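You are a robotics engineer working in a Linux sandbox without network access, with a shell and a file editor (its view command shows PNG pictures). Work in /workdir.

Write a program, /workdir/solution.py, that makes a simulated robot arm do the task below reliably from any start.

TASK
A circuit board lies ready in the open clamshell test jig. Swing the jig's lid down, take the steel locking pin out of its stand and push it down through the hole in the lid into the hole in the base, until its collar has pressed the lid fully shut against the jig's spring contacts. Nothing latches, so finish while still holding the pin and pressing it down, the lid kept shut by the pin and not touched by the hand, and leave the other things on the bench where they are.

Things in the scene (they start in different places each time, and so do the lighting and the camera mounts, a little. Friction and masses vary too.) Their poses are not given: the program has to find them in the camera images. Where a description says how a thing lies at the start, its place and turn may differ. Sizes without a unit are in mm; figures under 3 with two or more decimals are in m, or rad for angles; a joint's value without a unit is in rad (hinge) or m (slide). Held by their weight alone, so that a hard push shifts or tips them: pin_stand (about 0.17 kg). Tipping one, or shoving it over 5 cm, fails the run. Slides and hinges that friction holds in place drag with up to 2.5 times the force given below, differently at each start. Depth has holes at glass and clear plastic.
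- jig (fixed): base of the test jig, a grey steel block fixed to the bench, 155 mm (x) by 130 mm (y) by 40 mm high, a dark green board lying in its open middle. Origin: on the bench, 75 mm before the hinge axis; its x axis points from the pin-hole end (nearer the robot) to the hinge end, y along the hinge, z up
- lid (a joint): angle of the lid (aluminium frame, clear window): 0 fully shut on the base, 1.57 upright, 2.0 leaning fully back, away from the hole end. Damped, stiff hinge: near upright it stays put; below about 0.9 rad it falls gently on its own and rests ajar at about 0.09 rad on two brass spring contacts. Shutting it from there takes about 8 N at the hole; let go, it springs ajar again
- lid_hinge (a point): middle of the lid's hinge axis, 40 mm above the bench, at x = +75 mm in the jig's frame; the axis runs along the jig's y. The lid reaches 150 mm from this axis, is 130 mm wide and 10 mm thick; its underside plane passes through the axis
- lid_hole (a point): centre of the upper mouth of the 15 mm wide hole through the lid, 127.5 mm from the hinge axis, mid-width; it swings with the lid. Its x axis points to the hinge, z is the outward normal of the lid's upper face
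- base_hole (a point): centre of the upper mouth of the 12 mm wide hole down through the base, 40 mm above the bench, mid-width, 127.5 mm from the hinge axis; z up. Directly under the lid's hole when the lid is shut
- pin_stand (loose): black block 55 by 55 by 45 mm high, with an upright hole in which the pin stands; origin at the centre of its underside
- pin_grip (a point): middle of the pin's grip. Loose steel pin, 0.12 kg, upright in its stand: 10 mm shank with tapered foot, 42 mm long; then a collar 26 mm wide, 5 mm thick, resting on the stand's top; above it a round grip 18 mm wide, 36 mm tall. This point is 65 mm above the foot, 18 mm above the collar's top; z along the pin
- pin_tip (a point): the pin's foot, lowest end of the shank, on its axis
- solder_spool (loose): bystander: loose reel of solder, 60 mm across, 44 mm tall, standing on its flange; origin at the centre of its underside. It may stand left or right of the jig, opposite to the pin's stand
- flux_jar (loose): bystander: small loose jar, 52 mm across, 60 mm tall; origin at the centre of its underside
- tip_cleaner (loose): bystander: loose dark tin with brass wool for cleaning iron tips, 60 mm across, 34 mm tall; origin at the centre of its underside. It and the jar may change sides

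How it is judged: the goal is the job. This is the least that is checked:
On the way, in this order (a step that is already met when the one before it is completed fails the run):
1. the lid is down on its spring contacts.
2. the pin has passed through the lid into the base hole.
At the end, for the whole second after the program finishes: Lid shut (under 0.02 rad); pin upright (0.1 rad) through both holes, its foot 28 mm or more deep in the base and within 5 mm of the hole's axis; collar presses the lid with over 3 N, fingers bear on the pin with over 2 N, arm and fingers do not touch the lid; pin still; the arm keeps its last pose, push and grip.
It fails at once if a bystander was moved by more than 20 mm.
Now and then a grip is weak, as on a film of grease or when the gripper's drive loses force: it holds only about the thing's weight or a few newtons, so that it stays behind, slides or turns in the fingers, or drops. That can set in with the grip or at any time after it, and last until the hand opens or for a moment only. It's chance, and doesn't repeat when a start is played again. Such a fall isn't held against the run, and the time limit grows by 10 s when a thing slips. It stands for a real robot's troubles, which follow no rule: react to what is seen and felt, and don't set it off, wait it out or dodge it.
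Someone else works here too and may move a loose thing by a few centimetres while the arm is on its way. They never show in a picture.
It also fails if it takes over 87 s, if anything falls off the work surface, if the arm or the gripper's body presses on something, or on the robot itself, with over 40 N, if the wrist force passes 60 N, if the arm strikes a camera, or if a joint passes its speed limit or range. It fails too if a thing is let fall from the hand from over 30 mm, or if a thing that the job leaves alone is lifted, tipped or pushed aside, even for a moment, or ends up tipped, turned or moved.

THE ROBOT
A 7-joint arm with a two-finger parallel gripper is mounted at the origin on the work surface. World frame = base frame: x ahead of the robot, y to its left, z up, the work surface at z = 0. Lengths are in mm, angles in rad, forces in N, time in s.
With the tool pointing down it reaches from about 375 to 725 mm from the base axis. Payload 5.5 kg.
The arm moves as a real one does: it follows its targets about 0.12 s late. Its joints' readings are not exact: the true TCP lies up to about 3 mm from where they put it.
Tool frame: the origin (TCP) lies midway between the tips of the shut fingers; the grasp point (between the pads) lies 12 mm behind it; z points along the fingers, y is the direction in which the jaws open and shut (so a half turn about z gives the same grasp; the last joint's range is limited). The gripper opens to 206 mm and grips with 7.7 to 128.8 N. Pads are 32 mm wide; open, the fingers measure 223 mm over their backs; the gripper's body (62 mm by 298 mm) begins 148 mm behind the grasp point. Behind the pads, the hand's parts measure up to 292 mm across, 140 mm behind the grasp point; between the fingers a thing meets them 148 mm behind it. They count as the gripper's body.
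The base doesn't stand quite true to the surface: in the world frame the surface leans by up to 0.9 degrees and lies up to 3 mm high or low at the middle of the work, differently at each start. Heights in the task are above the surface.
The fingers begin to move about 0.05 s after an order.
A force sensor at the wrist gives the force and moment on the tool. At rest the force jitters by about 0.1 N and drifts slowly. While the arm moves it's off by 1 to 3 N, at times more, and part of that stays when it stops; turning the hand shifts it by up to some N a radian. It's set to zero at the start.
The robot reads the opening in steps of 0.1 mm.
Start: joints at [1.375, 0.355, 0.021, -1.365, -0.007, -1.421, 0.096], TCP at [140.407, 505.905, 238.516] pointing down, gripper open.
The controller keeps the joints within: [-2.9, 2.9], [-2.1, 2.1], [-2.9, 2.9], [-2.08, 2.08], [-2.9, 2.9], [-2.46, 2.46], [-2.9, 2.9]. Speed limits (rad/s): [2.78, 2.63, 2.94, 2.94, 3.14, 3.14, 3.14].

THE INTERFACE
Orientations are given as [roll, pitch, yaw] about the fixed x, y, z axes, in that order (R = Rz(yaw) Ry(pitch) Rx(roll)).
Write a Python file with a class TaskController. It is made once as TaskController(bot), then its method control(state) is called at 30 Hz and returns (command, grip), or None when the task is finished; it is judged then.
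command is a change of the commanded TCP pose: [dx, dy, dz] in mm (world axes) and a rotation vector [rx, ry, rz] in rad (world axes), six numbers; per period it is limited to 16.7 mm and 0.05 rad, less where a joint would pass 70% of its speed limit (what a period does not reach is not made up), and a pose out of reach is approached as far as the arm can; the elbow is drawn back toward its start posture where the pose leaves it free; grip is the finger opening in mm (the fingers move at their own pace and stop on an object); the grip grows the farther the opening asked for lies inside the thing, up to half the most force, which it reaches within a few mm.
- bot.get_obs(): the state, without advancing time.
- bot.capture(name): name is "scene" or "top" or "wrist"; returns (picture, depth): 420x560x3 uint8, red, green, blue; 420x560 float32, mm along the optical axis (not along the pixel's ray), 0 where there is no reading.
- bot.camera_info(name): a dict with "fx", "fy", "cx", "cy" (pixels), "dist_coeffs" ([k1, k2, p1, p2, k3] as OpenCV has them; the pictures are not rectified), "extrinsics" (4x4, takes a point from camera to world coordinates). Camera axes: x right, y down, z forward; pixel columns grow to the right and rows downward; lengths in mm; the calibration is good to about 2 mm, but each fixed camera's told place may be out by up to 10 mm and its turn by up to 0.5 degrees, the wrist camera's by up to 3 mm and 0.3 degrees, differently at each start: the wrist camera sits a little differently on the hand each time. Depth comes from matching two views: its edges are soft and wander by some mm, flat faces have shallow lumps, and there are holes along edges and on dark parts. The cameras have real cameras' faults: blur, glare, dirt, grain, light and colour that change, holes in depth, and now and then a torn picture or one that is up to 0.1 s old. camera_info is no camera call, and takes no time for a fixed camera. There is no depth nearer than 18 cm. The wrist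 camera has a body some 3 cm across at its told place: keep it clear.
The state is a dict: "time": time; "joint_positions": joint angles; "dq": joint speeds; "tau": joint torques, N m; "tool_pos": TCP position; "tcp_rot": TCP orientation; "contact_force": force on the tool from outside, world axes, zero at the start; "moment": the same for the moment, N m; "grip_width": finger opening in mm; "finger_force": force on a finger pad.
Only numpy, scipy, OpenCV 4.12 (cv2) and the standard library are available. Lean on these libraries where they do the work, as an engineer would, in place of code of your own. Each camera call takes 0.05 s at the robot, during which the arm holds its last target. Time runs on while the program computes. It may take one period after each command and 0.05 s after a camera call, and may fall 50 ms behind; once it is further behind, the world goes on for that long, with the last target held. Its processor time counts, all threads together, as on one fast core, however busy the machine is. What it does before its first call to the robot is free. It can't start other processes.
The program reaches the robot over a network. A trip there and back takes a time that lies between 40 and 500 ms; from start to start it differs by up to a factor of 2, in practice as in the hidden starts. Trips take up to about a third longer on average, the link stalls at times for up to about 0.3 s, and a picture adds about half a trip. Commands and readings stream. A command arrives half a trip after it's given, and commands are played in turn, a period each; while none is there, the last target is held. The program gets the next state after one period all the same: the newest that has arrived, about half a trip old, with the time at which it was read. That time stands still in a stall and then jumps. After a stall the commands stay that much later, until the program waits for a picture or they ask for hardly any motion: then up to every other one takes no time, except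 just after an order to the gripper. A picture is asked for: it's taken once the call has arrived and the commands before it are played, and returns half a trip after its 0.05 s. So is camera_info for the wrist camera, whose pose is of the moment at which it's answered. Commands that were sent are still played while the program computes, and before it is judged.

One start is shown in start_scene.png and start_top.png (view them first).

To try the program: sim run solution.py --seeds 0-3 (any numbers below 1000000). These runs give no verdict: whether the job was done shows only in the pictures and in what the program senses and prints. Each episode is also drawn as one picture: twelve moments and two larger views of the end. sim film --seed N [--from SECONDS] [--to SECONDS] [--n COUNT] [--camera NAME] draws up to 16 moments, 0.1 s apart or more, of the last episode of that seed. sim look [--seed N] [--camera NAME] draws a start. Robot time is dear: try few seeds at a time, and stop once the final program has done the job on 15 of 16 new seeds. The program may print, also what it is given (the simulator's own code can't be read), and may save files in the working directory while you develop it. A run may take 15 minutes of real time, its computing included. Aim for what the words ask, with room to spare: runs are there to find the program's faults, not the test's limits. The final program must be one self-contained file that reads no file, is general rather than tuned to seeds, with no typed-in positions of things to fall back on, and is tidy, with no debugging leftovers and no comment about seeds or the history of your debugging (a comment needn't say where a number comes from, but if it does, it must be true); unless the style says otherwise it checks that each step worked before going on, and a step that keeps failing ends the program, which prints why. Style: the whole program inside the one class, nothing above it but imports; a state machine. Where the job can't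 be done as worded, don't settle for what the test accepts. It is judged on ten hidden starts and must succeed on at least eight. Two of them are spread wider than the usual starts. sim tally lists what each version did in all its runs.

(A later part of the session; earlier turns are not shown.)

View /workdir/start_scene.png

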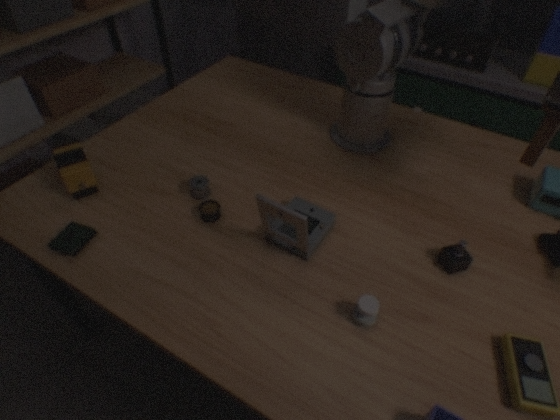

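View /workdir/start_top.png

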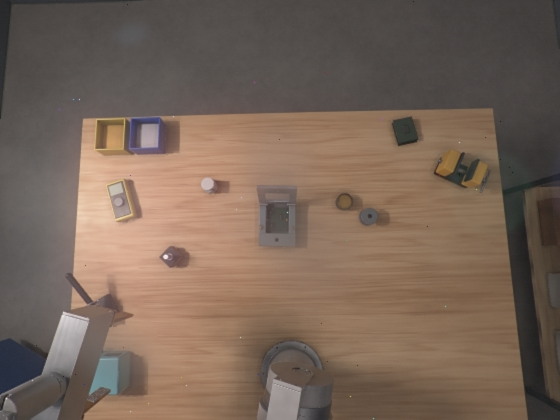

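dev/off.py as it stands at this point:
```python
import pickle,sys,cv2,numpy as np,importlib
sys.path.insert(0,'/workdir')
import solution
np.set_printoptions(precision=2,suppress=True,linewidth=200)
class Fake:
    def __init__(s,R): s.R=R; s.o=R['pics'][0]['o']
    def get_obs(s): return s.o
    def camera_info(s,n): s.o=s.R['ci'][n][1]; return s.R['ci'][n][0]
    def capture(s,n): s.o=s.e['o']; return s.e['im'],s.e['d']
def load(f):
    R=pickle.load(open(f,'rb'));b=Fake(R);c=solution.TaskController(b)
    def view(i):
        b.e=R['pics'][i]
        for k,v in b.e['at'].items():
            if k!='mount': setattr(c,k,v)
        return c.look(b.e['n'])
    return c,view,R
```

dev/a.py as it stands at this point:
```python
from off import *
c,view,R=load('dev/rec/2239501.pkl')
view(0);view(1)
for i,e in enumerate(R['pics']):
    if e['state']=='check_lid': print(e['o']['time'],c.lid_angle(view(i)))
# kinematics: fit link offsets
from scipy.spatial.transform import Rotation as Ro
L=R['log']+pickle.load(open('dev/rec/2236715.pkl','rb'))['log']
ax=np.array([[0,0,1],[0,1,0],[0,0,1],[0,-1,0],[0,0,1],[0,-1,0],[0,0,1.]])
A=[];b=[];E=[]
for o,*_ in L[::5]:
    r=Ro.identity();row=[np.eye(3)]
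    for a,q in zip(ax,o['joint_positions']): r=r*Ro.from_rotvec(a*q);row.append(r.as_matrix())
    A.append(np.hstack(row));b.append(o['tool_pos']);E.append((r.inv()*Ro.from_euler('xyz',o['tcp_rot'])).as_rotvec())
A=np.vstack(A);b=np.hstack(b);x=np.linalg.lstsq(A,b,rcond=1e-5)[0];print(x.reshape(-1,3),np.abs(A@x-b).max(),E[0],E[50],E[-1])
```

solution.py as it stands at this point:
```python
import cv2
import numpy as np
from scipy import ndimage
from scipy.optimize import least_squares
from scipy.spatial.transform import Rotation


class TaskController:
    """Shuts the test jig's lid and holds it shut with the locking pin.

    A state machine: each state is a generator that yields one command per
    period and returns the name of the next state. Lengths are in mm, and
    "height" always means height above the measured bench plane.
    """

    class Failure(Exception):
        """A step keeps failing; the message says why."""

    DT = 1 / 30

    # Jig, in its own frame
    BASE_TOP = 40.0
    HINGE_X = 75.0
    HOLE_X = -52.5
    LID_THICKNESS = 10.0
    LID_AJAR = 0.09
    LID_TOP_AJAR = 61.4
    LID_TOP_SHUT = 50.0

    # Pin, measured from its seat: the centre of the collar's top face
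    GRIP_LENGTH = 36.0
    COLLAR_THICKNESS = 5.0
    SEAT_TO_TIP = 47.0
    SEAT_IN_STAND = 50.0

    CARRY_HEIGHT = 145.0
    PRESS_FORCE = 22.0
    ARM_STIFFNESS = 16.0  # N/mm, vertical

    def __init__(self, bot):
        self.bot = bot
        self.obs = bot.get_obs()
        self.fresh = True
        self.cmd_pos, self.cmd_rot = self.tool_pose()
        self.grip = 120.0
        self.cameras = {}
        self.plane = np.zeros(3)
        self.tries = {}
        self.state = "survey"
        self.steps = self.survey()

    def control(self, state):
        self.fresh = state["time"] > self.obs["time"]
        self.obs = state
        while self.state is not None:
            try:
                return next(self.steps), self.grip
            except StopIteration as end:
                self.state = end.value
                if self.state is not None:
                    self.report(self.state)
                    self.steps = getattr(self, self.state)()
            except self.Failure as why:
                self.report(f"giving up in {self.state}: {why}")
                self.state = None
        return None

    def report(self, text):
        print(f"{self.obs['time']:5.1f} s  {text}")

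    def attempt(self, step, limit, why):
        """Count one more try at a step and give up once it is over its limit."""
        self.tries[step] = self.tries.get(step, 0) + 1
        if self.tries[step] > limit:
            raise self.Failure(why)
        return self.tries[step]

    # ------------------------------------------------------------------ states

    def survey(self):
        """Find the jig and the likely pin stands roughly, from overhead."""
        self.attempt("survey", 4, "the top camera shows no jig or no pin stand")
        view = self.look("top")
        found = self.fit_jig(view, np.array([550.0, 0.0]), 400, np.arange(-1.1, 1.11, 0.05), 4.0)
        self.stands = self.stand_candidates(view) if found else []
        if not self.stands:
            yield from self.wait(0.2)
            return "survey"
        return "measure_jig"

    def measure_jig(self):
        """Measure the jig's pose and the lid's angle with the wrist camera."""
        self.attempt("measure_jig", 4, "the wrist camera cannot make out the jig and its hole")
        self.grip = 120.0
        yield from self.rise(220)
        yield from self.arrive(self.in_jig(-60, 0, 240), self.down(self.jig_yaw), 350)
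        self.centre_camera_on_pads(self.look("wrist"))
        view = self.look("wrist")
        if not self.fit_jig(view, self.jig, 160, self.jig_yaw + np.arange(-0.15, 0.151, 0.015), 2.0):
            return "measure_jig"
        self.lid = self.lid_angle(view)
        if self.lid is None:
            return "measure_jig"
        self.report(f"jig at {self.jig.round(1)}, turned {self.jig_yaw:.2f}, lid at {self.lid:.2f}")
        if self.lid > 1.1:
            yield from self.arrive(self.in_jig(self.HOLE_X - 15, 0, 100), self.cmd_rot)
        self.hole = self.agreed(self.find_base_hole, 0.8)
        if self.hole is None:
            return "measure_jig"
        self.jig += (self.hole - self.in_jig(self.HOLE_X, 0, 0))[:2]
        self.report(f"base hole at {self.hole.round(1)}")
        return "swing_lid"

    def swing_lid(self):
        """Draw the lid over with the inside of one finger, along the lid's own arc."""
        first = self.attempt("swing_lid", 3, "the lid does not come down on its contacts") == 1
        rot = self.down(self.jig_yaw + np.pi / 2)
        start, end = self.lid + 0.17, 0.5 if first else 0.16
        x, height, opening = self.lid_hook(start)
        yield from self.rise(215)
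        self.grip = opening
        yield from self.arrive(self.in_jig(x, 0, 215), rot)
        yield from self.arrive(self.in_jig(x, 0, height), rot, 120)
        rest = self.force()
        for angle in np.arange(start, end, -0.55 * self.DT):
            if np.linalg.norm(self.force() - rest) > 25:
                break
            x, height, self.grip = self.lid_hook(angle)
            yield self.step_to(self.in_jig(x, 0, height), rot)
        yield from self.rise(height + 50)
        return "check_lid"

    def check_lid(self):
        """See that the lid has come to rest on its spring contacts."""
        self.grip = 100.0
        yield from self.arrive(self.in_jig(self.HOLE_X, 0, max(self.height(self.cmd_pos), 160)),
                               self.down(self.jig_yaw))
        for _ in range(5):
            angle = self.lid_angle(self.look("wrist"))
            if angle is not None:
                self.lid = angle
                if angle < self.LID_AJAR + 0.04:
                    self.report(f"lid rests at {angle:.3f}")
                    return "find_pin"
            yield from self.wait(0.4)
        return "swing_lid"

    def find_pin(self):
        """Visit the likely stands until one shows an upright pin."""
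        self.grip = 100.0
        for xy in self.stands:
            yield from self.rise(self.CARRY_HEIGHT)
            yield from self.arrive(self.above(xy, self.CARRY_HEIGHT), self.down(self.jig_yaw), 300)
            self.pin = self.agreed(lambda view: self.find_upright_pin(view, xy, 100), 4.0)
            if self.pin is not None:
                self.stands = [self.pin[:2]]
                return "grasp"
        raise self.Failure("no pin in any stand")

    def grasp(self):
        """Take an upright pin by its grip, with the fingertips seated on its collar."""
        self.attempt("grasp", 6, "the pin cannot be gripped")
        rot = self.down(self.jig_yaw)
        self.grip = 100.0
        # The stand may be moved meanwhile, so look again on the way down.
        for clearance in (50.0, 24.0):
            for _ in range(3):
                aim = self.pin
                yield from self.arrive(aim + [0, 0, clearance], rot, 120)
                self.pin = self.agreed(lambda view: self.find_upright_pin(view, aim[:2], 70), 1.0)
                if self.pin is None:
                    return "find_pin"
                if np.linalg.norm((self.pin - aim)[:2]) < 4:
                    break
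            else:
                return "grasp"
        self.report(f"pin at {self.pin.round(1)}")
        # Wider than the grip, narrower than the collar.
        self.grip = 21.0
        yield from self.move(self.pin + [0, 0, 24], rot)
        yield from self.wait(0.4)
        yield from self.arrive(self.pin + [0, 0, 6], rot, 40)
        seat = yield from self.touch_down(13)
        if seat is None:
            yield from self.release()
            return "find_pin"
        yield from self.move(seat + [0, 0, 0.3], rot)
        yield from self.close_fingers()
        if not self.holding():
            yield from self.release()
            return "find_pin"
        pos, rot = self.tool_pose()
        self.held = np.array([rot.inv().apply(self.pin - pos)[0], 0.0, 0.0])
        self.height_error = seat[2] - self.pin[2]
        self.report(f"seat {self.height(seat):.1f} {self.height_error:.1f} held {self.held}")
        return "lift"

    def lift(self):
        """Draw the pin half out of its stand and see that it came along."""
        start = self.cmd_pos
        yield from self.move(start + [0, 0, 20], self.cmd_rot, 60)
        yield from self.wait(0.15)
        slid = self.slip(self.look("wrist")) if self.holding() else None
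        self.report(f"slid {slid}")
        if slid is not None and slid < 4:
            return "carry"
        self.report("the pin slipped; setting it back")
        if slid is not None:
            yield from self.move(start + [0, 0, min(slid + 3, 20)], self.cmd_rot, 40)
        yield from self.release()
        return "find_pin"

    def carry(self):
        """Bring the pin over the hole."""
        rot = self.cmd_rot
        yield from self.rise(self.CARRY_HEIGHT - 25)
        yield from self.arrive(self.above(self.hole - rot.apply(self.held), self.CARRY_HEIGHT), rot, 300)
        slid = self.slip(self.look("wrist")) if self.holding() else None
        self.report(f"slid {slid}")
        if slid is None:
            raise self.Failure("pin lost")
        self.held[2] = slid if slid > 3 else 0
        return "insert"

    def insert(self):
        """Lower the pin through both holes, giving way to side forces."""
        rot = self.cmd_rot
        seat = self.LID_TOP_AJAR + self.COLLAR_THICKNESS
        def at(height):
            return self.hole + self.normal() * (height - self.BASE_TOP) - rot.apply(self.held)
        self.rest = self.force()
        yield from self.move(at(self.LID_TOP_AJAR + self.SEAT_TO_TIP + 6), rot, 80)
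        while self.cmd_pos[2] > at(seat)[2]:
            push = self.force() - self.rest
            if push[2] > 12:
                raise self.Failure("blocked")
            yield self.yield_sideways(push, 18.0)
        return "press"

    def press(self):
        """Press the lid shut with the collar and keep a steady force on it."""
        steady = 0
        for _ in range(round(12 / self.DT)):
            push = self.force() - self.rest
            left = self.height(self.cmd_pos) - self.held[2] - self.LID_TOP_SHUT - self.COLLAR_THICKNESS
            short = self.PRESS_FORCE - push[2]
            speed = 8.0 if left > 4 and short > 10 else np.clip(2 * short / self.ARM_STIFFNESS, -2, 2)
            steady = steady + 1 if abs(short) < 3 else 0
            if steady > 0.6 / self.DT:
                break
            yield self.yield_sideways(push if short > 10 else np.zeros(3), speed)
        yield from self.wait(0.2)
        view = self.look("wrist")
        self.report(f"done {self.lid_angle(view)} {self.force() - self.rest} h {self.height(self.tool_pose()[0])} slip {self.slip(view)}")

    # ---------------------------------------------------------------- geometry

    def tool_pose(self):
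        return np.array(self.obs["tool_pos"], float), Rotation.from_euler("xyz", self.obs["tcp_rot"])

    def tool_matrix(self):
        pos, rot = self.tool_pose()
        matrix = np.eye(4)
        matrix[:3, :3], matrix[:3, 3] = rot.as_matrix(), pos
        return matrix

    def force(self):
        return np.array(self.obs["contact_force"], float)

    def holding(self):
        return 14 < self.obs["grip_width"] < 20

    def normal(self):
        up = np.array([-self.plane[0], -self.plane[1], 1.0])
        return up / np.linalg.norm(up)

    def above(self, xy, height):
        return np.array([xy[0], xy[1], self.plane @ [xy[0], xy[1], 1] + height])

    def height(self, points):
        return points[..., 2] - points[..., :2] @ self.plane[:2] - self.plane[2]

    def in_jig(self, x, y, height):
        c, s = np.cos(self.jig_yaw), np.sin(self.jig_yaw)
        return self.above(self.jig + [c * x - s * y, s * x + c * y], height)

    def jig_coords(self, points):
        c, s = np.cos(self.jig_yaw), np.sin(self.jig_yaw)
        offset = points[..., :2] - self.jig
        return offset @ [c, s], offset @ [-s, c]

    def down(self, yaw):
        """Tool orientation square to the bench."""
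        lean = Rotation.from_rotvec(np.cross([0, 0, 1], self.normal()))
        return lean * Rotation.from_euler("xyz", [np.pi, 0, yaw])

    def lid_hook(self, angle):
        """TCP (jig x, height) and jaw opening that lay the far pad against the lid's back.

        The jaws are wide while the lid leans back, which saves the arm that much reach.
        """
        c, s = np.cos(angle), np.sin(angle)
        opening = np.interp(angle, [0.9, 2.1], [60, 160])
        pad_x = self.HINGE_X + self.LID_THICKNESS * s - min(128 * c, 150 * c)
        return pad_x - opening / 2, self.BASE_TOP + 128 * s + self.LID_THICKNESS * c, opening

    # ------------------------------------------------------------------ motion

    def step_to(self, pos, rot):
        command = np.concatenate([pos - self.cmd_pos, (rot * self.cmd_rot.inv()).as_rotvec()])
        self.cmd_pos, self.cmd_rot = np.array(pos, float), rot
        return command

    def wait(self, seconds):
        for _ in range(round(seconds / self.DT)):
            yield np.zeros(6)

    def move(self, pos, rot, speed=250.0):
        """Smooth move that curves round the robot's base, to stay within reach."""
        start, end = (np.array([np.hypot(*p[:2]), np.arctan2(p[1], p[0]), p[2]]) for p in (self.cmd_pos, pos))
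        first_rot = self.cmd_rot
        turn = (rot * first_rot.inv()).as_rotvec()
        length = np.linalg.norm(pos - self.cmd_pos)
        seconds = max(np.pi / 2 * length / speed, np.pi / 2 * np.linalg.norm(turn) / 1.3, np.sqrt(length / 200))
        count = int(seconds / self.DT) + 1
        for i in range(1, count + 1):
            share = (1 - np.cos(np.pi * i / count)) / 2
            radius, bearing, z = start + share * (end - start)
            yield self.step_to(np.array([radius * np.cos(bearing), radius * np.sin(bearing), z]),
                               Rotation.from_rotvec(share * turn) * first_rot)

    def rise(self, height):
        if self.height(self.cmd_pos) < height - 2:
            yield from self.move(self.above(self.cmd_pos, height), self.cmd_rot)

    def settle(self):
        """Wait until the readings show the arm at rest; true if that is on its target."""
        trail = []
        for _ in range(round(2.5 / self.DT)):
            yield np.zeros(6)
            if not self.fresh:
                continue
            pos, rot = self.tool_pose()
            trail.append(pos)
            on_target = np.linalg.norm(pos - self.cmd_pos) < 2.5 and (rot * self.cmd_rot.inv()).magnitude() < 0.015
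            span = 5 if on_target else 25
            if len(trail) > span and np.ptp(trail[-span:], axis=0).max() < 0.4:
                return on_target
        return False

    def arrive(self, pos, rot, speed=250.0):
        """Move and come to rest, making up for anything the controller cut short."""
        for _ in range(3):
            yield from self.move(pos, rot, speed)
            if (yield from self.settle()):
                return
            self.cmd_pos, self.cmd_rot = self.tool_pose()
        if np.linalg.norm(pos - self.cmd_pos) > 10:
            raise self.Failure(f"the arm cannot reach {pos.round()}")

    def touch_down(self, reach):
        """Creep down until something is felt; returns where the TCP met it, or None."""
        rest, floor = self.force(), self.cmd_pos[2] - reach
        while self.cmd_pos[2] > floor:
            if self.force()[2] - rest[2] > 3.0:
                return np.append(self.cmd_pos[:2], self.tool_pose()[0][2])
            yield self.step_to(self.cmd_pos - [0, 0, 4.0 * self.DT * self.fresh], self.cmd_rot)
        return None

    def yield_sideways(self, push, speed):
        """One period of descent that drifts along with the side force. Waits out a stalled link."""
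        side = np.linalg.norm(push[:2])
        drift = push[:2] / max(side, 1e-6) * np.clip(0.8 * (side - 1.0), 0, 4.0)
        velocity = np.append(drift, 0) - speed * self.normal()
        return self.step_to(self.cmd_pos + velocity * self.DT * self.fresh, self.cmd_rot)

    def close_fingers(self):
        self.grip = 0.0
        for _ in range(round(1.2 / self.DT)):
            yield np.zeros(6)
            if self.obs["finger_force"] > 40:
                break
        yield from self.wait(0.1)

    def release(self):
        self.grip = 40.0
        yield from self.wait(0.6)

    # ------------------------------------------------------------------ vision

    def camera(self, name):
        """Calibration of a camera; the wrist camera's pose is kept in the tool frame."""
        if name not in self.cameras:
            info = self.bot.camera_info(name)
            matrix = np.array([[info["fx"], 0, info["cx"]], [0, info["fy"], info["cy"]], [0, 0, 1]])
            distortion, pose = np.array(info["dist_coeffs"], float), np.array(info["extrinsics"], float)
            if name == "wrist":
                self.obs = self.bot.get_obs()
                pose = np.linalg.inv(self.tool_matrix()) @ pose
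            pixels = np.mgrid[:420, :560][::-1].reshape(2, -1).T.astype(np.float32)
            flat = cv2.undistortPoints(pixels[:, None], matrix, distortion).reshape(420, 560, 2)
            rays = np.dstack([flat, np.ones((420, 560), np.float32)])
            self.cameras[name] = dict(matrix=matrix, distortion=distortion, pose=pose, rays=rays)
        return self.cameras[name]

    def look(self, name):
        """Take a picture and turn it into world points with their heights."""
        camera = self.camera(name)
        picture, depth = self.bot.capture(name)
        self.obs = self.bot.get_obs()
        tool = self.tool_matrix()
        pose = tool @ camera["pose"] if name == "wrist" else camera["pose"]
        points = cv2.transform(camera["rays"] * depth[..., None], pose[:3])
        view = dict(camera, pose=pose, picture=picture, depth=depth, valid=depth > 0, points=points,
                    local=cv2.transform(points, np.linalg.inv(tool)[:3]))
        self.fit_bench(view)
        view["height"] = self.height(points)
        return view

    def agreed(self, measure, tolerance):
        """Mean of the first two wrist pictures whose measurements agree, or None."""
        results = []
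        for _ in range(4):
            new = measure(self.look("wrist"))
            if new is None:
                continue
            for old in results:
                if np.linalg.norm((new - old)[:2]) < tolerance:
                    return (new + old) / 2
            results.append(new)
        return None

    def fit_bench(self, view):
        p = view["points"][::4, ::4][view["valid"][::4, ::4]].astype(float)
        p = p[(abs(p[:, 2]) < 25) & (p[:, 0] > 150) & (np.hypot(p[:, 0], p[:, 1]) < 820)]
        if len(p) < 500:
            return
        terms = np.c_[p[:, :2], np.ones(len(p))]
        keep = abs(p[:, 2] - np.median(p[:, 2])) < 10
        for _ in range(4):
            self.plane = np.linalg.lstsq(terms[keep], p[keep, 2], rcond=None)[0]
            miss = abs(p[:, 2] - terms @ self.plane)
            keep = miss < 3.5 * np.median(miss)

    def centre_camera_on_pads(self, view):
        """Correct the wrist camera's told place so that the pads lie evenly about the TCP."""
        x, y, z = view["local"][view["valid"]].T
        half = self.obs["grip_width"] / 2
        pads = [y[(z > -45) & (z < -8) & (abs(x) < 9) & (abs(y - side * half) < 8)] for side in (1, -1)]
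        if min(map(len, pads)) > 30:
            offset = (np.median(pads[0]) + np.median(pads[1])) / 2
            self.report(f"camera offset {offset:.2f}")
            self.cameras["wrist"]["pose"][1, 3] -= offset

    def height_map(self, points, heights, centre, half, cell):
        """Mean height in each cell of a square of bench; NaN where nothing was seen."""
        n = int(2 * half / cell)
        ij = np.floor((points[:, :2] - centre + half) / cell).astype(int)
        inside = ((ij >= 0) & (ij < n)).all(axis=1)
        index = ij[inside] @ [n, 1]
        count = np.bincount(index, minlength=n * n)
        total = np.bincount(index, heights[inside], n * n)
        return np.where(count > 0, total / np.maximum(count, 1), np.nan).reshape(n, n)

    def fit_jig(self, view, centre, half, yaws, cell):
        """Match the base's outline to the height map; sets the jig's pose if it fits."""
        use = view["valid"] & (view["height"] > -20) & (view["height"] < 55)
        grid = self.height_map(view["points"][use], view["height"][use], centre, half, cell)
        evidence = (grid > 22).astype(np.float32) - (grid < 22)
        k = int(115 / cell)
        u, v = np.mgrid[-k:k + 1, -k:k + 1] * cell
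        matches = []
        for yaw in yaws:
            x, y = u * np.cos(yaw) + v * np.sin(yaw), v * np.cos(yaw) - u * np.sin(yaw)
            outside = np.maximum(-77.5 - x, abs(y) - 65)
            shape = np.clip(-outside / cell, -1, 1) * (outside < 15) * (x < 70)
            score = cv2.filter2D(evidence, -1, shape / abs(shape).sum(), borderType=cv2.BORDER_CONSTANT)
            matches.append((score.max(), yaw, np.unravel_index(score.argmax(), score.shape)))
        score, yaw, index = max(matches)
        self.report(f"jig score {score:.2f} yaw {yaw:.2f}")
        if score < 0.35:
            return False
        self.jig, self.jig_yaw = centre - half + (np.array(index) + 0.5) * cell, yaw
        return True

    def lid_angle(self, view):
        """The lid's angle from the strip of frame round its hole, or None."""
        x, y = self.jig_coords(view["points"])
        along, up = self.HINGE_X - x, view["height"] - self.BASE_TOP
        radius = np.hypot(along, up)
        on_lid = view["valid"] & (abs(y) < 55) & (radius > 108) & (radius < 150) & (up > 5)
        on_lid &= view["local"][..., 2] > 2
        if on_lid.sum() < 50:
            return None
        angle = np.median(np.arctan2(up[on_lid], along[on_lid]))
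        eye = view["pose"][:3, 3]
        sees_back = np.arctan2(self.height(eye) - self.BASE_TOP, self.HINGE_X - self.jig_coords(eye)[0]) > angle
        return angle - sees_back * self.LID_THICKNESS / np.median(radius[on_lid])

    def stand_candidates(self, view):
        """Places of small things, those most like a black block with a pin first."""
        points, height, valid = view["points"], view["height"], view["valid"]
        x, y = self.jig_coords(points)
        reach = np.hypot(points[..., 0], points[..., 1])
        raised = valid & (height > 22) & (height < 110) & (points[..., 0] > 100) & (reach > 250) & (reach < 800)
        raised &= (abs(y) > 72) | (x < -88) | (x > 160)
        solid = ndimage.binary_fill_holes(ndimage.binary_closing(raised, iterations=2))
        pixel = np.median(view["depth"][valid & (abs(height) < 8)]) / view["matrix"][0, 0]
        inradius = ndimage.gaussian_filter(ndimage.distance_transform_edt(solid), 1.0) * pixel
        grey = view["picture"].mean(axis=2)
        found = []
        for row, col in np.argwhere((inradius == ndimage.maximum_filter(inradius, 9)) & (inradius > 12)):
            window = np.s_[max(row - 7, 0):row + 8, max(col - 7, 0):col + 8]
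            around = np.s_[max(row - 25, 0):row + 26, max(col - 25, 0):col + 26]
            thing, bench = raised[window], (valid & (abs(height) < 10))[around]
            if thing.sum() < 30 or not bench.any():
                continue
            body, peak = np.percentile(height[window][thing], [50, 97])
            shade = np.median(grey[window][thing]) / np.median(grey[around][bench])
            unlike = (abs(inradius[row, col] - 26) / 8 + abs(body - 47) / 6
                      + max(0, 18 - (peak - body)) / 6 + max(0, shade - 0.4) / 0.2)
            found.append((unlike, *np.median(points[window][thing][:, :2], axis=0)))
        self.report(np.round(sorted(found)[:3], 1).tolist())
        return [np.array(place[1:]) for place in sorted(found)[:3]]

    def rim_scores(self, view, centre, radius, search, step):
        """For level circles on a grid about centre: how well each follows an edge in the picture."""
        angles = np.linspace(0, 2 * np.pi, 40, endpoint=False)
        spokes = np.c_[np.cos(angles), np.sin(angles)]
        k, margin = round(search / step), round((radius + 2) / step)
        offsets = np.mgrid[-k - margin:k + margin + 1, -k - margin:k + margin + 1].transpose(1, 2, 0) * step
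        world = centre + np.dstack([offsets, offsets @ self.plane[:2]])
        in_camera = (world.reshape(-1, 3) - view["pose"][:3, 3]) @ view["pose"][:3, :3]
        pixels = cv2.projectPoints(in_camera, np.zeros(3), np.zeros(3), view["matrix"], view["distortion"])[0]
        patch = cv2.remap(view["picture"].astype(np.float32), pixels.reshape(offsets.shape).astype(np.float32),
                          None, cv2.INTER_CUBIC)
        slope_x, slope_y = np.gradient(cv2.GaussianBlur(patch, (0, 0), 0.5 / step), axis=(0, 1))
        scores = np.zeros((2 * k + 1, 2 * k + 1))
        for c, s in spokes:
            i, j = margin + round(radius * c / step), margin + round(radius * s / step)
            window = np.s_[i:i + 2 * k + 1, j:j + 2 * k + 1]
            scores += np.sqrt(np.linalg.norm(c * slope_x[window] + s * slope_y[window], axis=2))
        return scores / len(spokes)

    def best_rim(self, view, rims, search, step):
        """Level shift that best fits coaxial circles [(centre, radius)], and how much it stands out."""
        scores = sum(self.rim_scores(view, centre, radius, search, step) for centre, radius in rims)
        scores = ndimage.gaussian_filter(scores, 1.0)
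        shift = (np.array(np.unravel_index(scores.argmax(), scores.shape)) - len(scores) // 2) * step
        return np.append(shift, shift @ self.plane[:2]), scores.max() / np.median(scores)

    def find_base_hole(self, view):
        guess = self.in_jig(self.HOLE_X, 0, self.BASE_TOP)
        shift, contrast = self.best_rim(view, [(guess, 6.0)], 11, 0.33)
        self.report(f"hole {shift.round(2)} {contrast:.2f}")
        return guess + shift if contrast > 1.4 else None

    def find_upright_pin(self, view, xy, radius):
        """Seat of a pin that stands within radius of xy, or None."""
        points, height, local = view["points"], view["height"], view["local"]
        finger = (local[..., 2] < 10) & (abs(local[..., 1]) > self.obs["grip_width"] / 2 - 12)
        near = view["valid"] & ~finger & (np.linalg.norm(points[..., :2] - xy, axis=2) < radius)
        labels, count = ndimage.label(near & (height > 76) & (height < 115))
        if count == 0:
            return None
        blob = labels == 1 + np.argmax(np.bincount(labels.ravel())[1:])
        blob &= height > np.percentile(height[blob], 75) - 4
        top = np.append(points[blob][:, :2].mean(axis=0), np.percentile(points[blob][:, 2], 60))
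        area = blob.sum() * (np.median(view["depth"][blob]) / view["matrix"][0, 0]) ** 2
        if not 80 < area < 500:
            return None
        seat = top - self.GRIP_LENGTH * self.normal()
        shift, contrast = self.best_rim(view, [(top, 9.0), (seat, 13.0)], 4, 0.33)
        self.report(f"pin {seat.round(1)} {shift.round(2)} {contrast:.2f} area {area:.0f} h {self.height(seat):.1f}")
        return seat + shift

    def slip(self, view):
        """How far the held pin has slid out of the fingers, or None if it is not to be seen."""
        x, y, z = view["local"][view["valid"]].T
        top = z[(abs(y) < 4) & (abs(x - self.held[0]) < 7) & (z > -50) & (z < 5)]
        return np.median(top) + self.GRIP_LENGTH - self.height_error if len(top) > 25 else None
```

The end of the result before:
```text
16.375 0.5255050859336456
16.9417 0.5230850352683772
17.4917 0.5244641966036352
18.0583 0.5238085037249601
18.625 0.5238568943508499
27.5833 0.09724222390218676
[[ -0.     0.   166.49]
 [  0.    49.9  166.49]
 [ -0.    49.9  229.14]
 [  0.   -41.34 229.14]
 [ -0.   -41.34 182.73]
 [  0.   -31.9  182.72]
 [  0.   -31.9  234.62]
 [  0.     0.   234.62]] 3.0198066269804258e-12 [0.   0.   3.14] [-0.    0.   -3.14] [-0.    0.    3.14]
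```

```bash
cd /workdir; cp solution.py dev/v2.py; python3 - <<'E'
s=open('solution.py').read()
def between(a,b,new):
    global s
    i=s.index(a);j=s.index(b,i) if b else len(s)
    s=s[:i]+new+s[j:]
def rep(a,b):
    global s
    assert s.count(a)==1,(a,s.count(a))
    s=s.replace(a,b)

rep('''from scipy.spatial.transform''','''from scipy.spatial import cKDTree
from scipy.spatial.transform''')
rep('''    "height" always means height above the measured bench plane.
''','''    "height" always means height above the measured bench plane.

    survey > measure_jig > swing_lid > check_lid > find_pin > grasp > lift > carry > insert > press

    A pin that has slid in the fingers is measured there (aim), left standing in
    the jig and grasped anew. One that has dropped is picked up aslant and stood in
    the jig likewise: seek_pin > pick_fallen (> lay_down > pick_fallen) > aim.
''')
between('    # Pin, measured','    def control','''    # Pin, measured from its seat: the centre of the collar's top face
    GRIP_LENGTH = 36.0
    COLLAR_THICKNESS = 5.0
    SEAT_TO_TIP = 47.0
    PIN_PARTS = ((9.0, -36.0, 0.0), (13.0, 0.0, 5.0), (5.0, 5.0, 47.0))  # radius, from, to
    SEAT_IN_STAND = 50.0
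    SEAT_IN_JIG = LID_TOP_AJAR + COLLAR_THICKNESS
    LYING_PITCH = 0.11  # on its side it rests on the collar and the grip's end

    CARRY_HEIGHT = 145.0
    PRESS_FORCE = 22.0
    ARM_STIFFNESS = 16.0  # N/mm, vertical
    WRIST_TO_TCP = 470.0
    SLANT = 0.82  # lean of the hand when it takes a lying pin in order to stand it up

    def __init__(self, bot):
        self.bot = bot
        self.obs = bot.get_obs()
        self.fresh = True  # false while the link stalls and the readings stand still
        self.cmd_pos, self.cmd_rot = self.tool_pose()
        self.grip = 120.0
        self.cameras = {}
        self.plane = np.zeros(3)  # the bench: z = a x + b y + c
        self.jig = self.jig_yaw = self.lid = self.hole = None
        self.stands = self.obstacles = None
        self.pin = self.pin_height = None  # seat of the loose pin, and its height when upright
        self.held, self.held_tilt = np.zeros(3), 0.0  # seat and lean of the pin in the tool frame
        self.seated = False  # the fingertips bear on the collar
        self.height_calibrated = False
        self.rest = self.force()
        self.tries = {}
        self.state = "survey"
        self.steps = self.survey()

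''')
rep('''            return "survey"
        return "measure_jig"''','''            return "survey"
        self.obstacles = view["points"][view["valid"] & (view["height"] > 15)][:, :2]
        return "measure_jig"''')
rep('''        if self.lid > 1.1:
            yield from self.arrive(self.in_jig(self.HOLE_X - 15, 0, 100), self.cmd_rot)
        self.hole = self.agreed(self.find_base_hole, 0.8)
''','''        yield from self.arrive(self.in_jig(self.HOLE_X - 10, 0, 100), self.down(self.jig_yaw))
        guess = self.in_jig(self.HOLE_X, 0, 0)
        self.hole = self.agreed(lambda view: self.find_hole(view, guess, self.BASE_TOP, 6.0), 0.8)
''')
rep('''(self.hole - self.in_jig(self.HOLE_X, 0, 0))[:2]''','''(self.hole - guess)[:2]''')
rep('''        first = self.attempt("swing_lid", 3, "the lid does not come down on its contacts") == 1
''','''        self.attempt("swing_lid", 3, "the lid does not come down on its contacts")
''')
rep('''start, end = self.lid + 0.17, 0.5 if first else 0.16''','''start, end = self.lid + 0.17, self.LID_AJAR + 0.06''')
rep('''        yield from self.rise(215)
        self.grip = opening
        yield from self.arrive(self.in_jig(x, 0, 215), rot)
''','''        yield from self.rise(215)
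        self.grip = opening
        yield from self.move(self.in_jig(x, 0, 215), rot)
''')
rep('''        yield from self.rise(height + 50)
''','''        yield from self.rise(height + 60)
''')
between('    def find_pin(self)','    # ---------------------------------------------------------------- geometry','''    def find_pin(self):
        """Visit the likely stands until one shows an upright pin."""
        self.grip = 100.0
        self.pin_height = self.SEAT_IN_STAND
        for xy in self.stands:
            yield from self.rise(self.CARRY_HEIGHT)
            yield from self.arrive(self.above(xy, self.CARRY_HEIGHT), self.down(self.jig_yaw), 300)
            self.pin = self.agreed(lambda view: self.find_upright_pin(view, xy, 100, self.pin_height), 4.0)
            if self.pin is not None:
                self.stands = [self.pin[:2]]
                return "grasp"
        return "seek_pin"

    def grasp(self):
        """Take an upright pin by its grip, with the fingertips seated on its collar."""
        self.attempt("grasp", 6, "the pin cannot be gripped")
        in_stand = self.pin_height == self.SEAT_IN_STAND
        rot = self.down(self.jig_yaw)
        self.grip = 100.0
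        # The stand may be moved meanwhile, so look again on the way down.
        for clearance in (50.0, 24.0):
            aim = self.pin
            yield from self.arrive(aim + [0, 0, clearance], rot, 200)
            self.pin = self.agreed(lambda view: self.find_upright_pin(view, aim[:2], 70, self.pin_height), 1.2)
            if self.pin is None:
                return "seek_pin"
            if np.linalg.norm((self.pin - aim)[:2]) > 8:
                yield from self.rise(self.pin_height + 50)
                return "grasp"
        self.report(f"pin at {self.pin.round(1)}")
        if in_stand:
            self.stands = [self.pin[:2]]
        yield from self.move(self.pin + [0, 0, 24], rot)
        self.grip = 21.0  # wider than the grip, narrower than the collar
        yield from self.wait(0.4)
        yield from self.arrive(self.pin + [0, 0, 5], rot, 40)
        self.rest = self.force()
        touched = yield from self.touch_down(14)
        if touched is not None:
            yield from self.close_fingers()
        if touched is None or not self.firm_grip():
            yield from self.release()
            return "seek_pin"
        pos, rot = self.tool_pose()
        self.held, self.held_tilt = np.array([rot.inv().apply(self.pin - pos)[0], 0.0, 0.0]), 0.0
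        self.seated = True
        if in_stand and not self.height_calibrated:
            self.correct_camera_height(touched - self.pin[2])
        return "lift" if in_stand else "press"

    def lift(self):
        """Draw the pin half out of its stand and see that it came along."""
        start = self.cmd_pos
        yield from self.move(start + 20 * self.normal(), self.cmd_rot, 40)
        yield from self.wait(0.2)
        slid = self.slip()
        if slid is not None and slid < 4 and self.firm_grip():
            return "carry"
        self.report("the grip is weak; setting the pin back")
        if slid is not None:
            yield from self.move(start + min(slid + 4, 20) * self.normal(), self.cmd_rot, 30)
        yield from self.release()
        yield from self.rise(self.pin_height + 50)
        return "grasp"

    def carry(self):
        """Bring the pin over the hole and see that it still sits as it was taken."""
        rot = self.cmd_rot
        yield from self.rise(self.CARRY_HEIGHT - 10)
        yield from self.arrive(self.over_hole(self.hole, self.CARRY_HEIGHT, rot), rot, 300)
        slid = self.slip()
        if not self.holding():
            return "seek_pin"
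        if slid is not None and slid < 4:
            return "insert"
        self.report("the pin has slid in the fingers")
        self.held[2], self.seated = slid or 0.0, False
        return "aim"

    def aim(self):
        """For a pin that is not seated: measure it in the fingers and hold it upright over the hole."""
        self.attempt("aim", 5, "the pin keeps shifting in the fingers")
        yaw = self.jig_yaw if abs(self.held_tilt) < 0.3 else self.across(self.hole)
        for _ in range(2):
            rot = self.down(yaw, -self.held_tilt)
            yield from self.arrive(self.over_hole(self.hole, self.CARRY_HEIGHT, rot), rot)
            if not self.holding():
                return "seek_pin"
            tilt = self.held_tilt
            self.measure_held_pin(self.look("wrist"))
            if abs(self.held_tilt - tilt) < 0.05:
                break
        rot = self.down(yaw, -self.held_tilt)
        yield from self.arrive(self.over_hole(self.hole, self.CARRY_HEIGHT - 15, rot), rot)
        return "insert"

    def insert(self):
        """Lower the pin through both holes, giving way to side forces; if it sticks, try beside the spot."""
        rot, hole = self.cmd_rot, self.hole
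        if abs(self.held_tilt) > 0.3:
            # The arm's errors differ in this posture, so sight the hole from here.
            seen = self.agreed(lambda view: self.find_hole(view, self.hole, self.LID_TOP_AJAR, 7.5), 1.5)
            hole = self.hole if seen is None else seen
        self.rest = self.force()
        clear = self.LID_TOP_AJAR + self.SEAT_TO_TIP + 7
        for shift in ((0, 0), (5, 0), (-5, 0), (0, 5), (0, -5)):
            yield from self.move(self.over_hole(hole + (*shift, 0), clear, rot), rot, 50)
            through = yield from self.feed_pin()
            if not self.holding():
                return "seek_pin"
            if not through and self.seated:
                # A pin that slid down on the way meets the lid early.
                slid = self.slip() or 0.0
                self.held[2], self.seated = slid, slid < 4
                through = self.seat_height() < self.SEAT_IN_JIG + 10
            if through:
                return "press" if self.seated else "let_stand"
            self.report("the pin sticks")
            yield from self.move(self.over_hole(hole, clear, rot), rot, 40)
        raise self.Failure("the pin does not go into the holes")

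    def let_stand(self):
        """Leave the pin standing in the jig, to be grasped squarely."""
        yield from self.release()
        yield from self.move(self.cmd_pos - self.cmd_rot.apply([0, 0, 70]), self.cmd_rot)
        self.pin, self.pin_height = self.above(self.hole, self.SEAT_IN_JIG), self.SEAT_IN_JIG
        return "grasp"

    def press(self):
        """Press the lid shut with the collar, keep a steady force on it and check the result."""
        self.attempt("press", 3, "the lid does not shut under the pin")
        shut = self.LID_TOP_SHUT + self.COLLAR_THICKNESS
        steady = 0
        for _ in range(round(10 / self.DT)):
            push = self.force() - self.rest
            short = self.PRESS_FORCE - push[2]
            steady = steady + self.fresh if abs(short) < 4 else 0
            if steady > 0.6 / self.DT or self.seat_height() < shut - 8:
                break
            springy = short > 10
            if springy and self.seat_height() > shut + 2:
                speed = 7.0
            else:
                speed = np.clip(2 * short / self.ARM_STIFFNESS, -2, 2)
            yield self.yield_sideways(push * springy, speed)
        yield from self.wait(0.2)
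        angles = [self.lid_angle(self.look("wrist")) for _ in range(3)]
        angle = np.median([a for a in angles if a is not None] or [np.inf])
        push = (self.force() - self.rest)[2]
        if self.holding() and angle < 0.02 and push > self.PRESS_FORCE - 7:
            self.report(f"done: lid at {angle:.3f} rad, pressed with {push:.0f} N")
            return None
        self.report(f"not shut: lid at {angle:.3f} rad, pressed with {push:.0f} N")
        yield from self.move(self.above(self.cmd_pos, self.SEAT_IN_JIG), self.cmd_rot, 20)
        yield from self.release()
        return "seek_pin"

    def seek_pin(self):
        """Look for a lost pin: in its stand, in the jig, or lying anywhere near the way between."""
        self.attempt("seek_pin", 6, "the pin keeps getting lost")
        self.grip = 206.0
        yield from self.rise(self.CARRY_HEIGHT)
        stand, hole = self.stands[0], self.hole[:2]
        for xy in ((stand + hole) / 2, hole, stand):
            yield from self.arrive(self.within_reach(xy, 200), self.down(self.jig_yaw), 300)
            view = self.look("wrist")
            for place, radius, height in ((hole, 15, self.SEAT_IN_JIG), (stand, 70, self.SEAT_IN_STAND)):
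                self.pin, self.pin_height = self.find_upright_pin(view, place, radius, height), height
                if self.pin is not None:
                    return "grasp"
            lying = self.find_lying_pin(view, xy, 350)
            if lying is not None:
                self.pin = lying[:3]
                return "pick_fallen"
        raise self.Failure("the pin is nowhere to be seen")

    def pick_fallen(self):
        """Pick up a lying pin: aslant where there is room and reach for that, else from above."""
        self.attempt("pick_fallen", 6, "the fallen pin cannot be picked up")
        self.grip = 120.0
        near = self.pin[:2]
        yield from self.arrive(self.within_reach(near, 115), self.down(self.jig_yaw), 300)
        lying = self.agreed(lambda view: self.find_lying_pin(view, near, 120), 2.0)
        if lying is None:
            return "seek_pin"
        seat, axis = lying[:3], lying[3:]
        heading = np.arctan2(axis[1], axis[0])
        self.report(f"pin lies at {seat.round(1)}, heading {heading:.2f}")
        view = self.look("wrist")
        pos, rot = self.lying_grasp(seat, axis, heading, self.SLANT)
        wrist = pos - rot.apply([0, 0, self.WRIST_TO_TCP])
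        aslant = (self.support(seat) == 0 and 470 < np.hypot(*wrist[:2]) < 740
                  and self.room_for_fingers(view, pos, rot, seat, axis))
        if not aslant:
            bearing = np.arctan2(seat[1], seat[0])
            pos, rot = self.lying_grasp(seat, axis, bearing + np.arctan(np.tan(heading - bearing)), 0.0)
            if not self.room_for_fingers(view, pos, rot, seat, axis):
                raise self.Failure("the fallen pin lies too close to something")
        self.grip = 34.0
        yield from self.move(self.above(pos, 115), rot)
        yield from self.arrive(pos + [0, 0, 30], rot, 150)
        yield from self.arrive(pos + [0, 0, 6], rot, 40)
        if (yield from self.touch_down(14)) is not None:
            yield from self.close_fingers()
        pos, rot = self.tool_pose()
        self.held, self.seated = rot.inv().apply(seat - pos) * [1, 0, 1], False
        self.held_tilt = np.arctan2(*rot.inv().apply(axis)[[0, 2]])
        if not self.firm_grip():
            yield from self.release()
            return "seek_pin"
        yield from self.move(self.above(self.cmd_pos, self.CARRY_HEIGHT), self.cmd_rot, 200)
        if not self.holding():
            return "seek_pin"
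        return "aim" if aslant else "lay_down"

    def lay_down(self):
        """Lay the pin on free bench, across the arm's reach, where it can be taken aslant."""
        radius, bearing = np.mgrid[450:600:15, -0.9:0.9:0.03].reshape(2, -1)
        spots = np.c_[radius * np.cos(bearing), radius * np.sin(bearing)]
        room = cKDTree(self.obstacles).query(spots)[0]
        room = np.minimum(room, np.linalg.norm(spots - self.stands[0], axis=1) - 40)
        spot = spots[np.argmax(np.minimum(room, 100) - 0.05 * np.linalg.norm(spots - self.cmd_pos[:2], axis=1))]
        rot = self.down(self.across(spot))
        yield from self.move(self.above(spot, self.CARRY_HEIGHT), rot)
        yield from self.move(self.above(spot, 30), rot, 200)
        yield from self.arrive(self.above(spot, 8), rot, 40)
        if not self.holding():
            return "seek_pin"
        yield from self.touch_down(14)
        self.pin = self.cmd_pos + rot.apply(self.held)
        yield from self.release()
        yield from self.rise(115)
        return "pick_fallen"

''')
rep('''    def normal(self):''','''    def firm_grip(self):
        return self.holding() and self.obs["finger_force"] > 20

    def normal(self):''')
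between('    def down(self, yaw)','    def lid_hook','''    def within_reach(self, xy, height):
        radius = np.hypot(*xy)
        return self.above(xy * np.clip(radius, 420, 680) / radius, height)

    def down(self, yaw, tilt=0.0):
        """Tool orientation square to the bench, then leaned about the jaws' axis."""
        lean = Rotation.from_rotvec(np.cross([0, 0, 1], self.normal()))
        return lean * Rotation.from_euler("ZXY", [yaw, np.pi, tilt])

    def across(self, xy):
        """The nearer of the two tool yaws that run across the arm's reach at xy."""
        side = np.sign(np.cross(self.cmd_pos * [1, 1, 0], self.cmd_rot.apply([1, 0, 0]))[2]) or 1
        return np.arctan2(xy[1], xy[0]) + side * np.pi / 2

    def over_hole(self, hole, height, rot):
        """TCP position that puts the held pin's seat on the hole's axis, at that height."""
        return hole + self.normal() * (height - self.height(hole)) - rot.apply(self.held)

    def seat_height(self):
        return self.height(self.cmd_pos + self.cmd_rot.apply(self.held))

    def support(self, points):
        """Height of what a fallen pin would lie on: the lid, or the bench."""
        x, y = self.jig_coords(points)
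        lid_top = self.LID_TOP_SHUT + (self.HINGE_X - x) * np.tan(self.LID_AJAR)
        return np.where((abs(x) < 77.5) & (abs(y) < 65), lid_top, 0.0)

    def lying_grasp(self, seat, axis, yaw, tilt):
        """Tool pose whose fingers stand on the support astride a lying pin's grip, clear of the collar."""
        lowest = seat - (21 + 5 * tilt) * axis
        lowest = self.above(lowest, self.support(seat))
        rot = self.down(yaw, tilt)
        return lowest + rot.apply([16.0 if tilt else 0.0, 0, 0]), rot

    def pin_distance(self, points, seat, axis):
        """Signed distance of points from the surface of a pin whose tip lies along axis."""
        along = (points - seat) @ axis
        off = np.linalg.norm(points - seat - along[:, None] * axis, axis=1)
        parts = []
        for radius, start, end in self.PIN_PARTS:
            a, b = off - radius, np.maximum(start - along, along - end)
            parts.append(np.hypot(np.maximum(a, 0), np.maximum(b, 0)) + np.minimum(np.maximum(a, b), 0))
        return np.min(parts, axis=0)

''')
between('        first_rot = self.cmd_rot','    def rise','''        # Euler angles, so that the hand never turns the way that runs the last joint into its limit.
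        flip = Rotation.from_euler("x", np.pi)
        first, last = ((r * flip).as_euler("xyz") for r in (self.cmd_rot, rot))
        turn = np.linalg.norm((last - first) * [1.6, 1.6, 1])
        length = np.linalg.norm(pos - self.cmd_pos)
        seconds = max(np.pi / 2 * length / speed, np.pi / 2 * turn / 1.35, np.sqrt(length / 200))
        count = int(seconds / self.DT) + 1
        for i in range(1, count + 1):
            share = (1 - np.cos(np.pi * i / count)) / 2
            radius, bearing, z = start + share * (end - start)
            yield self.step_to(np.array([radius * np.cos(bearing), radius * np.sin(bearing), z]),
                               Rotation.from_euler("xyz", first + share * (last - first)) * flip)

''')
between('    def touch_down','    def yield_sideways','''    def touch_down(self, reach):
        """Creep down until something is felt, then back just off it. Returns the z of the touch, or None."""
        rest, floor = self.force()[2], self.cmd_pos[2] - reach
        while self.force()[2] - rest < 3.0:
            if self.cmd_pos[2] < floor:
                return None
            yield self.step_to(self.cmd_pos - [0, 0, 4.0 * self.DT * self.fresh], self.cmd_rot)
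        touched = self.tool_pose()[0][2]
        yield self.step_to(np.append(self.cmd_pos[:2], touched), self.cmd_rot)
        while self.force()[2] - rest > 1.0 and self.cmd_pos[2] < touched + 4:
            yield self.step_to(self.cmd_pos + [0, 0, 1.5 * self.DT * self.fresh], self.cmd_rot)
        return touched

    def feed_pin(self):
        """Lower the pin until its collar is at the lid, slowing as it meets resistance. False if it sticks."""
        stuck = 0
        while self.seat_height() > self.SEAT_IN_JIG:
            push = self.force() - self.rest
            stuck = stuck + 1 if push[2] > 5.5 else 0
            if stuck > 1.5 / self.DT or not self.holding():
                return False
            entering_base = abs(self.seat_height() - self.SEAT_TO_TIP - self.BASE_TOP + 3) < 6
            speed = 9.0 if entering_base or not self.seated else 18.0
            yield self.yield_sideways(push, speed * np.clip((7.5 - push[2]) / 6, -0.3, 1))
        return True

''')
rep('''        self.grip = 40.0
        yield from self.wait(0.6)''','''        self.grip = 34.0
        yield from self.wait(0.5)''')
rep('''            self.report(f"camera offset {offset:.2f}")
            self.cameras["wrist"]["pose"][1, 3] -= offset
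''','''            self.cameras["wrist"]["pose"][1, 3] -= offset

    def correct_camera_height(self, error):
        """The fingertips met the collar higher than it was seen, by error: so is all that was seen."""
        self.cameras["wrist"]["pose"][2, 3] -= error
        for seen in (self.plane, self.hole, self.pin):
            seen[2] += error
        self.height_calibrated = True
''')
rep('''        self.report(f"jig score {score:.2f} yaw {yaw:.2f}")
''','')
rep('''        grey = view["picture"].mean(axis=2)
''','''        tall = points[valid & (height > 115) & (height < 220) & (abs(y) > 130)][:, :2]
        grey = view["picture"].mean(axis=2)
''')
rep('''            found.append((unlike, *np.median(points[window][thing][:, :2], axis=0)))
        self.report(np.round(sorted(found)[:3], 1).tolist())
''','''            place = np.median(points[window][thing][:, :2], axis=0)
            if np.sum(np.linalg.norm(tall - place, axis=1) < 120) < 10:
                found.append((unlike, *place))
''')
between('    def find_base_hole',None,'''    def find_hole(self, view, near, height, radius):
        """Centre of the mouth of a hole near a place, or None."""
        guess = self.above(near, height)
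        shift, contrast = self.best_rim(view, [(guess, radius)], 14, 0.33)
        return guess + shift if contrast > 1.5 else None

    def scenery(self, view):
        """Pixels with depth that do not show the fingers."""
        x, y, z = view["local"].transpose(2, 0, 1)
        return view["valid"] & ~((z < 10) & (abs(y) > self.obs["grip_width"] / 2 - 12))

    def smooth(self, view):
        """Pixels off the depth's soft edges, where readings hang between near and far."""
        depth = np.where(view["valid"], view["depth"], cv2.medianBlur(view["depth"], 3))
        return cv2.morphologyEx(depth, cv2.MORPH_GRADIENT, np.ones((3, 3))) < 0.02 * depth

    def find_upright_pin(self, view, xy, radius, seat_height):
        """Seat of a pin that stands within radius of xy, or None."""
        points, height = view["points"], view["height"]
        near = self.scenery(view) & (np.linalg.norm(points[..., :2] - xy, axis=2) < radius)
        labels, count = ndimage.label(near & (abs(height - seat_height - self.GRIP_LENGTH) < 9))
        if count == 0:
            return None
        blob = labels == 1 + np.argmax(np.bincount(labels.ravel())[1:])
        blob &= height > np.percentile(height[blob], 75) - 4
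        area = blob.sum() * (np.median(view["depth"][blob]) / view["matrix"][0, 0]) ** 2
        if not 60 < area < 500:
            return None
        top = np.append(points[blob][:, :2].mean(axis=0), np.percentile(points[blob][:, 2], 60))
        seat = top - self.GRIP_LENGTH * self.normal()
        return seat + self.best_rim(view, [(top, 9.0), (seat, 13.0)], 4, 0.33)[0]

    def slip(self):
        """How far a squarely held pin has slid out of the fingers, or None if it is not to be seen."""
        for _ in range(2):
            if not self.holding():
                break
            view = self.look("wrist")
            x, y, z = view["local"][view["valid"]].T
            top = z[(abs(y) < 4) & (abs(x - self.held[0]) < 7) & (z > -50) & (z < 5)]
            if len(top) > 25:
                return np.median(top) + self.GRIP_LENGTH
        return None

    def fit_pin(self, points, pose, start, leeway):
        """Fit the pin's shape to points. pose(parameters) gives seat and axis; leeway ties them to start.

        Returns the parameters and the number of points that lie on the fitted pin.
        """
        values = start = np.array(start, float)
        for band in (9.0, 5.0):
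            near = points[self.pin_distance(points, *pose(values)) < band]
            if len(near) < 40:
                return start, 0
            values = least_squares(lambda v: np.append(self.pin_distance(near, *pose(v)), 3 * (v - start) / leeway),
                                   values, loss="soft_l1", x_scale=leeway, max_nfev=20).x
        return values, np.sum(abs(self.pin_distance(near, *pose(values))) < 2)

    def measure_held_pin(self, view):
        """Update where the pin sits between the pads and how it leans there."""
        local = view["local"][view["valid"] & self.smooth(view)].astype(float)
        x, y, z = local.T
        between = (abs(x) < 24) & (z < 6)
        local = local[(abs(y) < np.where(between, 4.5, 14)) & (abs(z) < 90) & (abs(x) < 90)]

        def pose(v):
            return np.array([v[0], 0, v[1]]), np.array([np.sin(v[2]), 0, np.cos(v[2])])

        start = (self.held[0], self.held[2], self.held_tilt)
        values, support = self.fit_pin(local, pose, start, np.array([5, 5, 0.08]))
        self.report(f"DBG held {np.round(start, 2)} -> {values.round(2)} {support}")
        if support > 100:
            self.held, self.held_tilt = pose(values)[0], values[2]

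    def find_lying_pin(self, view, centre, half):
        """Seat and axis (six numbers) of a pin lying within a square about centre, or None."""
        use = self.scenery(view) & (abs(view["points"][..., :2] - centre).max(axis=2) < half)
        points = view["points"][use].astype(float)
        rise = view["height"][use] - self.support(points)
        cell = 2.5
        grid = self.height_map(points, rise, centre, half, cell)
        body = ((grid > 10) & (grid < 30)).astype(np.float32)
        flat = (grid < 7).astype(np.float32) - (grid > 30)
        u, v = np.mgrid[-20:21, -20:21] * cell
        matches = []
        for yaw in np.arange(0, 2 * np.pi, 0.2):
            x, y = u * np.cos(yaw) + v * np.sin(yaw), abs(v * np.cos(yaw) - u * np.sin(yaw))
            outside = np.min([np.maximum(y - r, np.maximum(a - x, x - b)) for r, a, b in self.PIN_PARTS], axis=0)
            on, beside = outside < -1, (outside > 3) & (outside < 10)
            score = np.minimum(cv2.filter2D(body, -1, on / on.sum()), 0.7) * 2
            score += cv2.filter2D(flat, -1, beside / beside.sum()) + 0.5 * cv2.filter2D(body, -1, on / on.sum())
            matches.append((score.max(), yaw, np.unravel_index(score.argmax(), score.shape)))
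        score, yaw, index = max(matches)
        xy = centre - half + (np.array(index) + 0.5) * cell
        near = self.smooth(view)[use] & (rise > 4) & (np.linalg.norm(points[:, :2] - xy, axis=1) < 65)

        def pose(v):
            return v[:3], np.array([np.cos(v[3]) * np.cos(v[4]), np.sin(v[3]) * np.cos(v[4]), np.sin(v[4])])

        leeway = np.array([10, 10, 3, 0.3, 0.05])
        seat = self.above(xy, self.support(xy) + 13)
        values, count = max((self.fit_pin(points[near], pose, (*seat, heading, self.LYING_PITCH), leeway)
                             for heading in (yaw, yaw + np.pi)), key=lambda fit: fit[1])
        area = count * (np.linalg.norm(values[:3] - view["pose"][:3, 3]) / view["matrix"][0, 0]) ** 2
        self.report(f"DBG lying score {score:.2f} {xy.round()} {yaw:.1f} -> {values.round(2)} area {area:.0f}")
        return np.concatenate(pose(values)) if score > 1.7 and area > 300 else None

    def room_for_fingers(self, view, pos, rot, seat, axis):
        """True if nothing but the pin stands where the opened fingers would come down."""
        points = view["points"][self.scenery(view) & self.smooth(view) & (view["height"] > self.support(seat) + 8)]
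        points = points[np.linalg.norm(points - pos, axis=1) < 200].astype(float)
        points = points[self.pin_distance(points, seat, axis) > 6]
        x, y, z = rot.inv().apply(points - pos).reshape(-1, 3).T
        lean = np.tan(np.arccos(-rot.apply([0, 0, 1])[2]))
        under = (x > -22) & (x < 22 + lean * np.maximum(-z, 0)) & (abs(y) < 30 - 0.1 * z)
        return under.sum() < 15
''')
open('solution.py','w').write(s)
E
cat > dev/drop.py <<'E'

class TaskController(TaskController):
    DROP=None
    def control(s,st):
        r=super().control(st)
        if r is not None and s.state=='carry':
            d=np.linalg.norm(st['tool_pos'][:2]-s.stands[0])/np.linalg.norm(s.hole[:2]-s.stands[0])
            if d>FRAC and s.DROP is None: s.DROP=st['time']; print('TEST DROP',st['time'])
            if s.DROP and st['time']<s.DROP+0.3: return r[0],26
        return r
E
(cat solution.py dev/wrap.py dev/drop.py; echo FRAC=0.3) > dev/run.py
cat > dev/a.py <<'E'
from off import *
c,view,R=load('dev/rec/2239501.pkl')
v=view(0);c.fit_jig(v, np.array([550.0, 0.0]), 400, np.arange(-1.1, 1.11, 0.05), 4.0);print(c.stand_candidates(v));c.centre_camera_on_pads(view(1))
for i,e in enumerate(R['pics']):
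    if e['state'] in('lift','carry'):
        v=view(i);c.held=np.array([0,0,0.]);c.held_tilt=0;c.measure_held_pin(v)
    if e['state'] in('check_lid','find_pin'):
        v=view(i);c.find_lying_pin(v,c.obs['tool_pos'][:2],350)
E
python3 dev/a.py; sim run dev/run.py --seeds 6
```

```text
[array([526.75, 242.4 ], dtype=float32), array([ 463.45, -311.4 ], dtype=float32), array([ 628.44, -268.41], dtype=float32)]
 16.4 s  DBG lying score 2.40 [ 633. -250.] 0.2 -> [ 637.97 -243.49   20.17    0.3     0.01] area 1496
 16.9 s  DBG lying score 2.38 [ 629. -250.] 0.4 -> [ 609.03 -250.14   20.07    3.34   -0.02] area 1436
 17.5 s  DBG lying score 2.36 [ 617. -257.] 3.6 -> [ 613.28 -254.85   22.75    3.64    0.17] area 1247
 18.1 s  DBG lying score 2.37 [ 634. -250.] 0.2 -> [ 610.49 -248.6    20.      3.23   -0.03] area 1394
 18.6 s  DBG lying score 2.37 [ 632. -250.] 0.4 -> [ 634.84 -244.     20.13    0.38    0.02] area 1414
 27.6 s  DBG lying score 2.38 [ 633. -250.] 0.2 -> [ 611.38 -247.45   20.07    3.2    -0.03] area 1443
 29.1 s  DBG lying score 1.61 [624. 101.] 4.8 -> [623.91 100.92  14.23   4.8    0.11] area 0
 29.2 s  DBG lying score 1.64 [623.  15.] 1.6 -> [623.28  14.68  63.84   1.6    0.11] area 0
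 36.9 s  DBG held [0. 0. 0.] -> [ 5.47 -3.01  0.19] 380
 39.4 s  DBG held [0. 0. 0.] -> [-0.12 -2.86  0.01] 323
seed 6: ran (40.93 s, 1.06 s of it while the program computed)
  peaks (forces smoothed over 0.04 s; joint_speed as a share of its limit): {'wrist_N': 16.66, 'joint_speed': 0.41}
  printed:
    REC /workdir/dev/rec/24210_3016.pkl
      0.1 s  measure_jig
      4.2 s  jig at [523. -13.], turned -0.08, lid at 1.92
      6.5 s  base hole at [475.  -12.1  47.2]
      6.5 s  swing_lid
     14.4 s  check_lid
     17.7 s  lid rests at 0.092
     17.7 s  find_pin
     20.9 s  grasp
     23.4 s  pin at [ 407.7 -327.7   56.9]
     30.5 s  lift
     31.6 s  carry
    TEST DROP 32.9583
     34.9 s  seek_pin
     37.2 s  DBG lying score 2.87 [ 485. -116.] 4.4 -> [ 4.8651e+02 -1.1429e+02  1.4980e+01  4.4100e+00  1.1000e-01] area 889
     37.2 s  pick_fallen
     39.0 s  DBG lying score 2.85 [ 488. -116.] 4.4 -> [ 4.8849e+02 -1.1481e+02  1.5140e+01  4.4100e+00  1.1000e-01] area 886
     39.2 s  DBG lying score 2.89 [ 488. -113.] 4.4 -> [ 4.8798e+02 -1.1462e+02  1.5340e+01  4.4300e+00  1.1000e-01] area 856
     39.2 s  pin lies at [ 488.2 -114.7   15.2], heading -1.86
     39.5 s  giving up in pick_fallen: the fallen pin lies too close to something
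seed 6 drawn, picture: /workdir/pics/film_7_6.png
1 run
```

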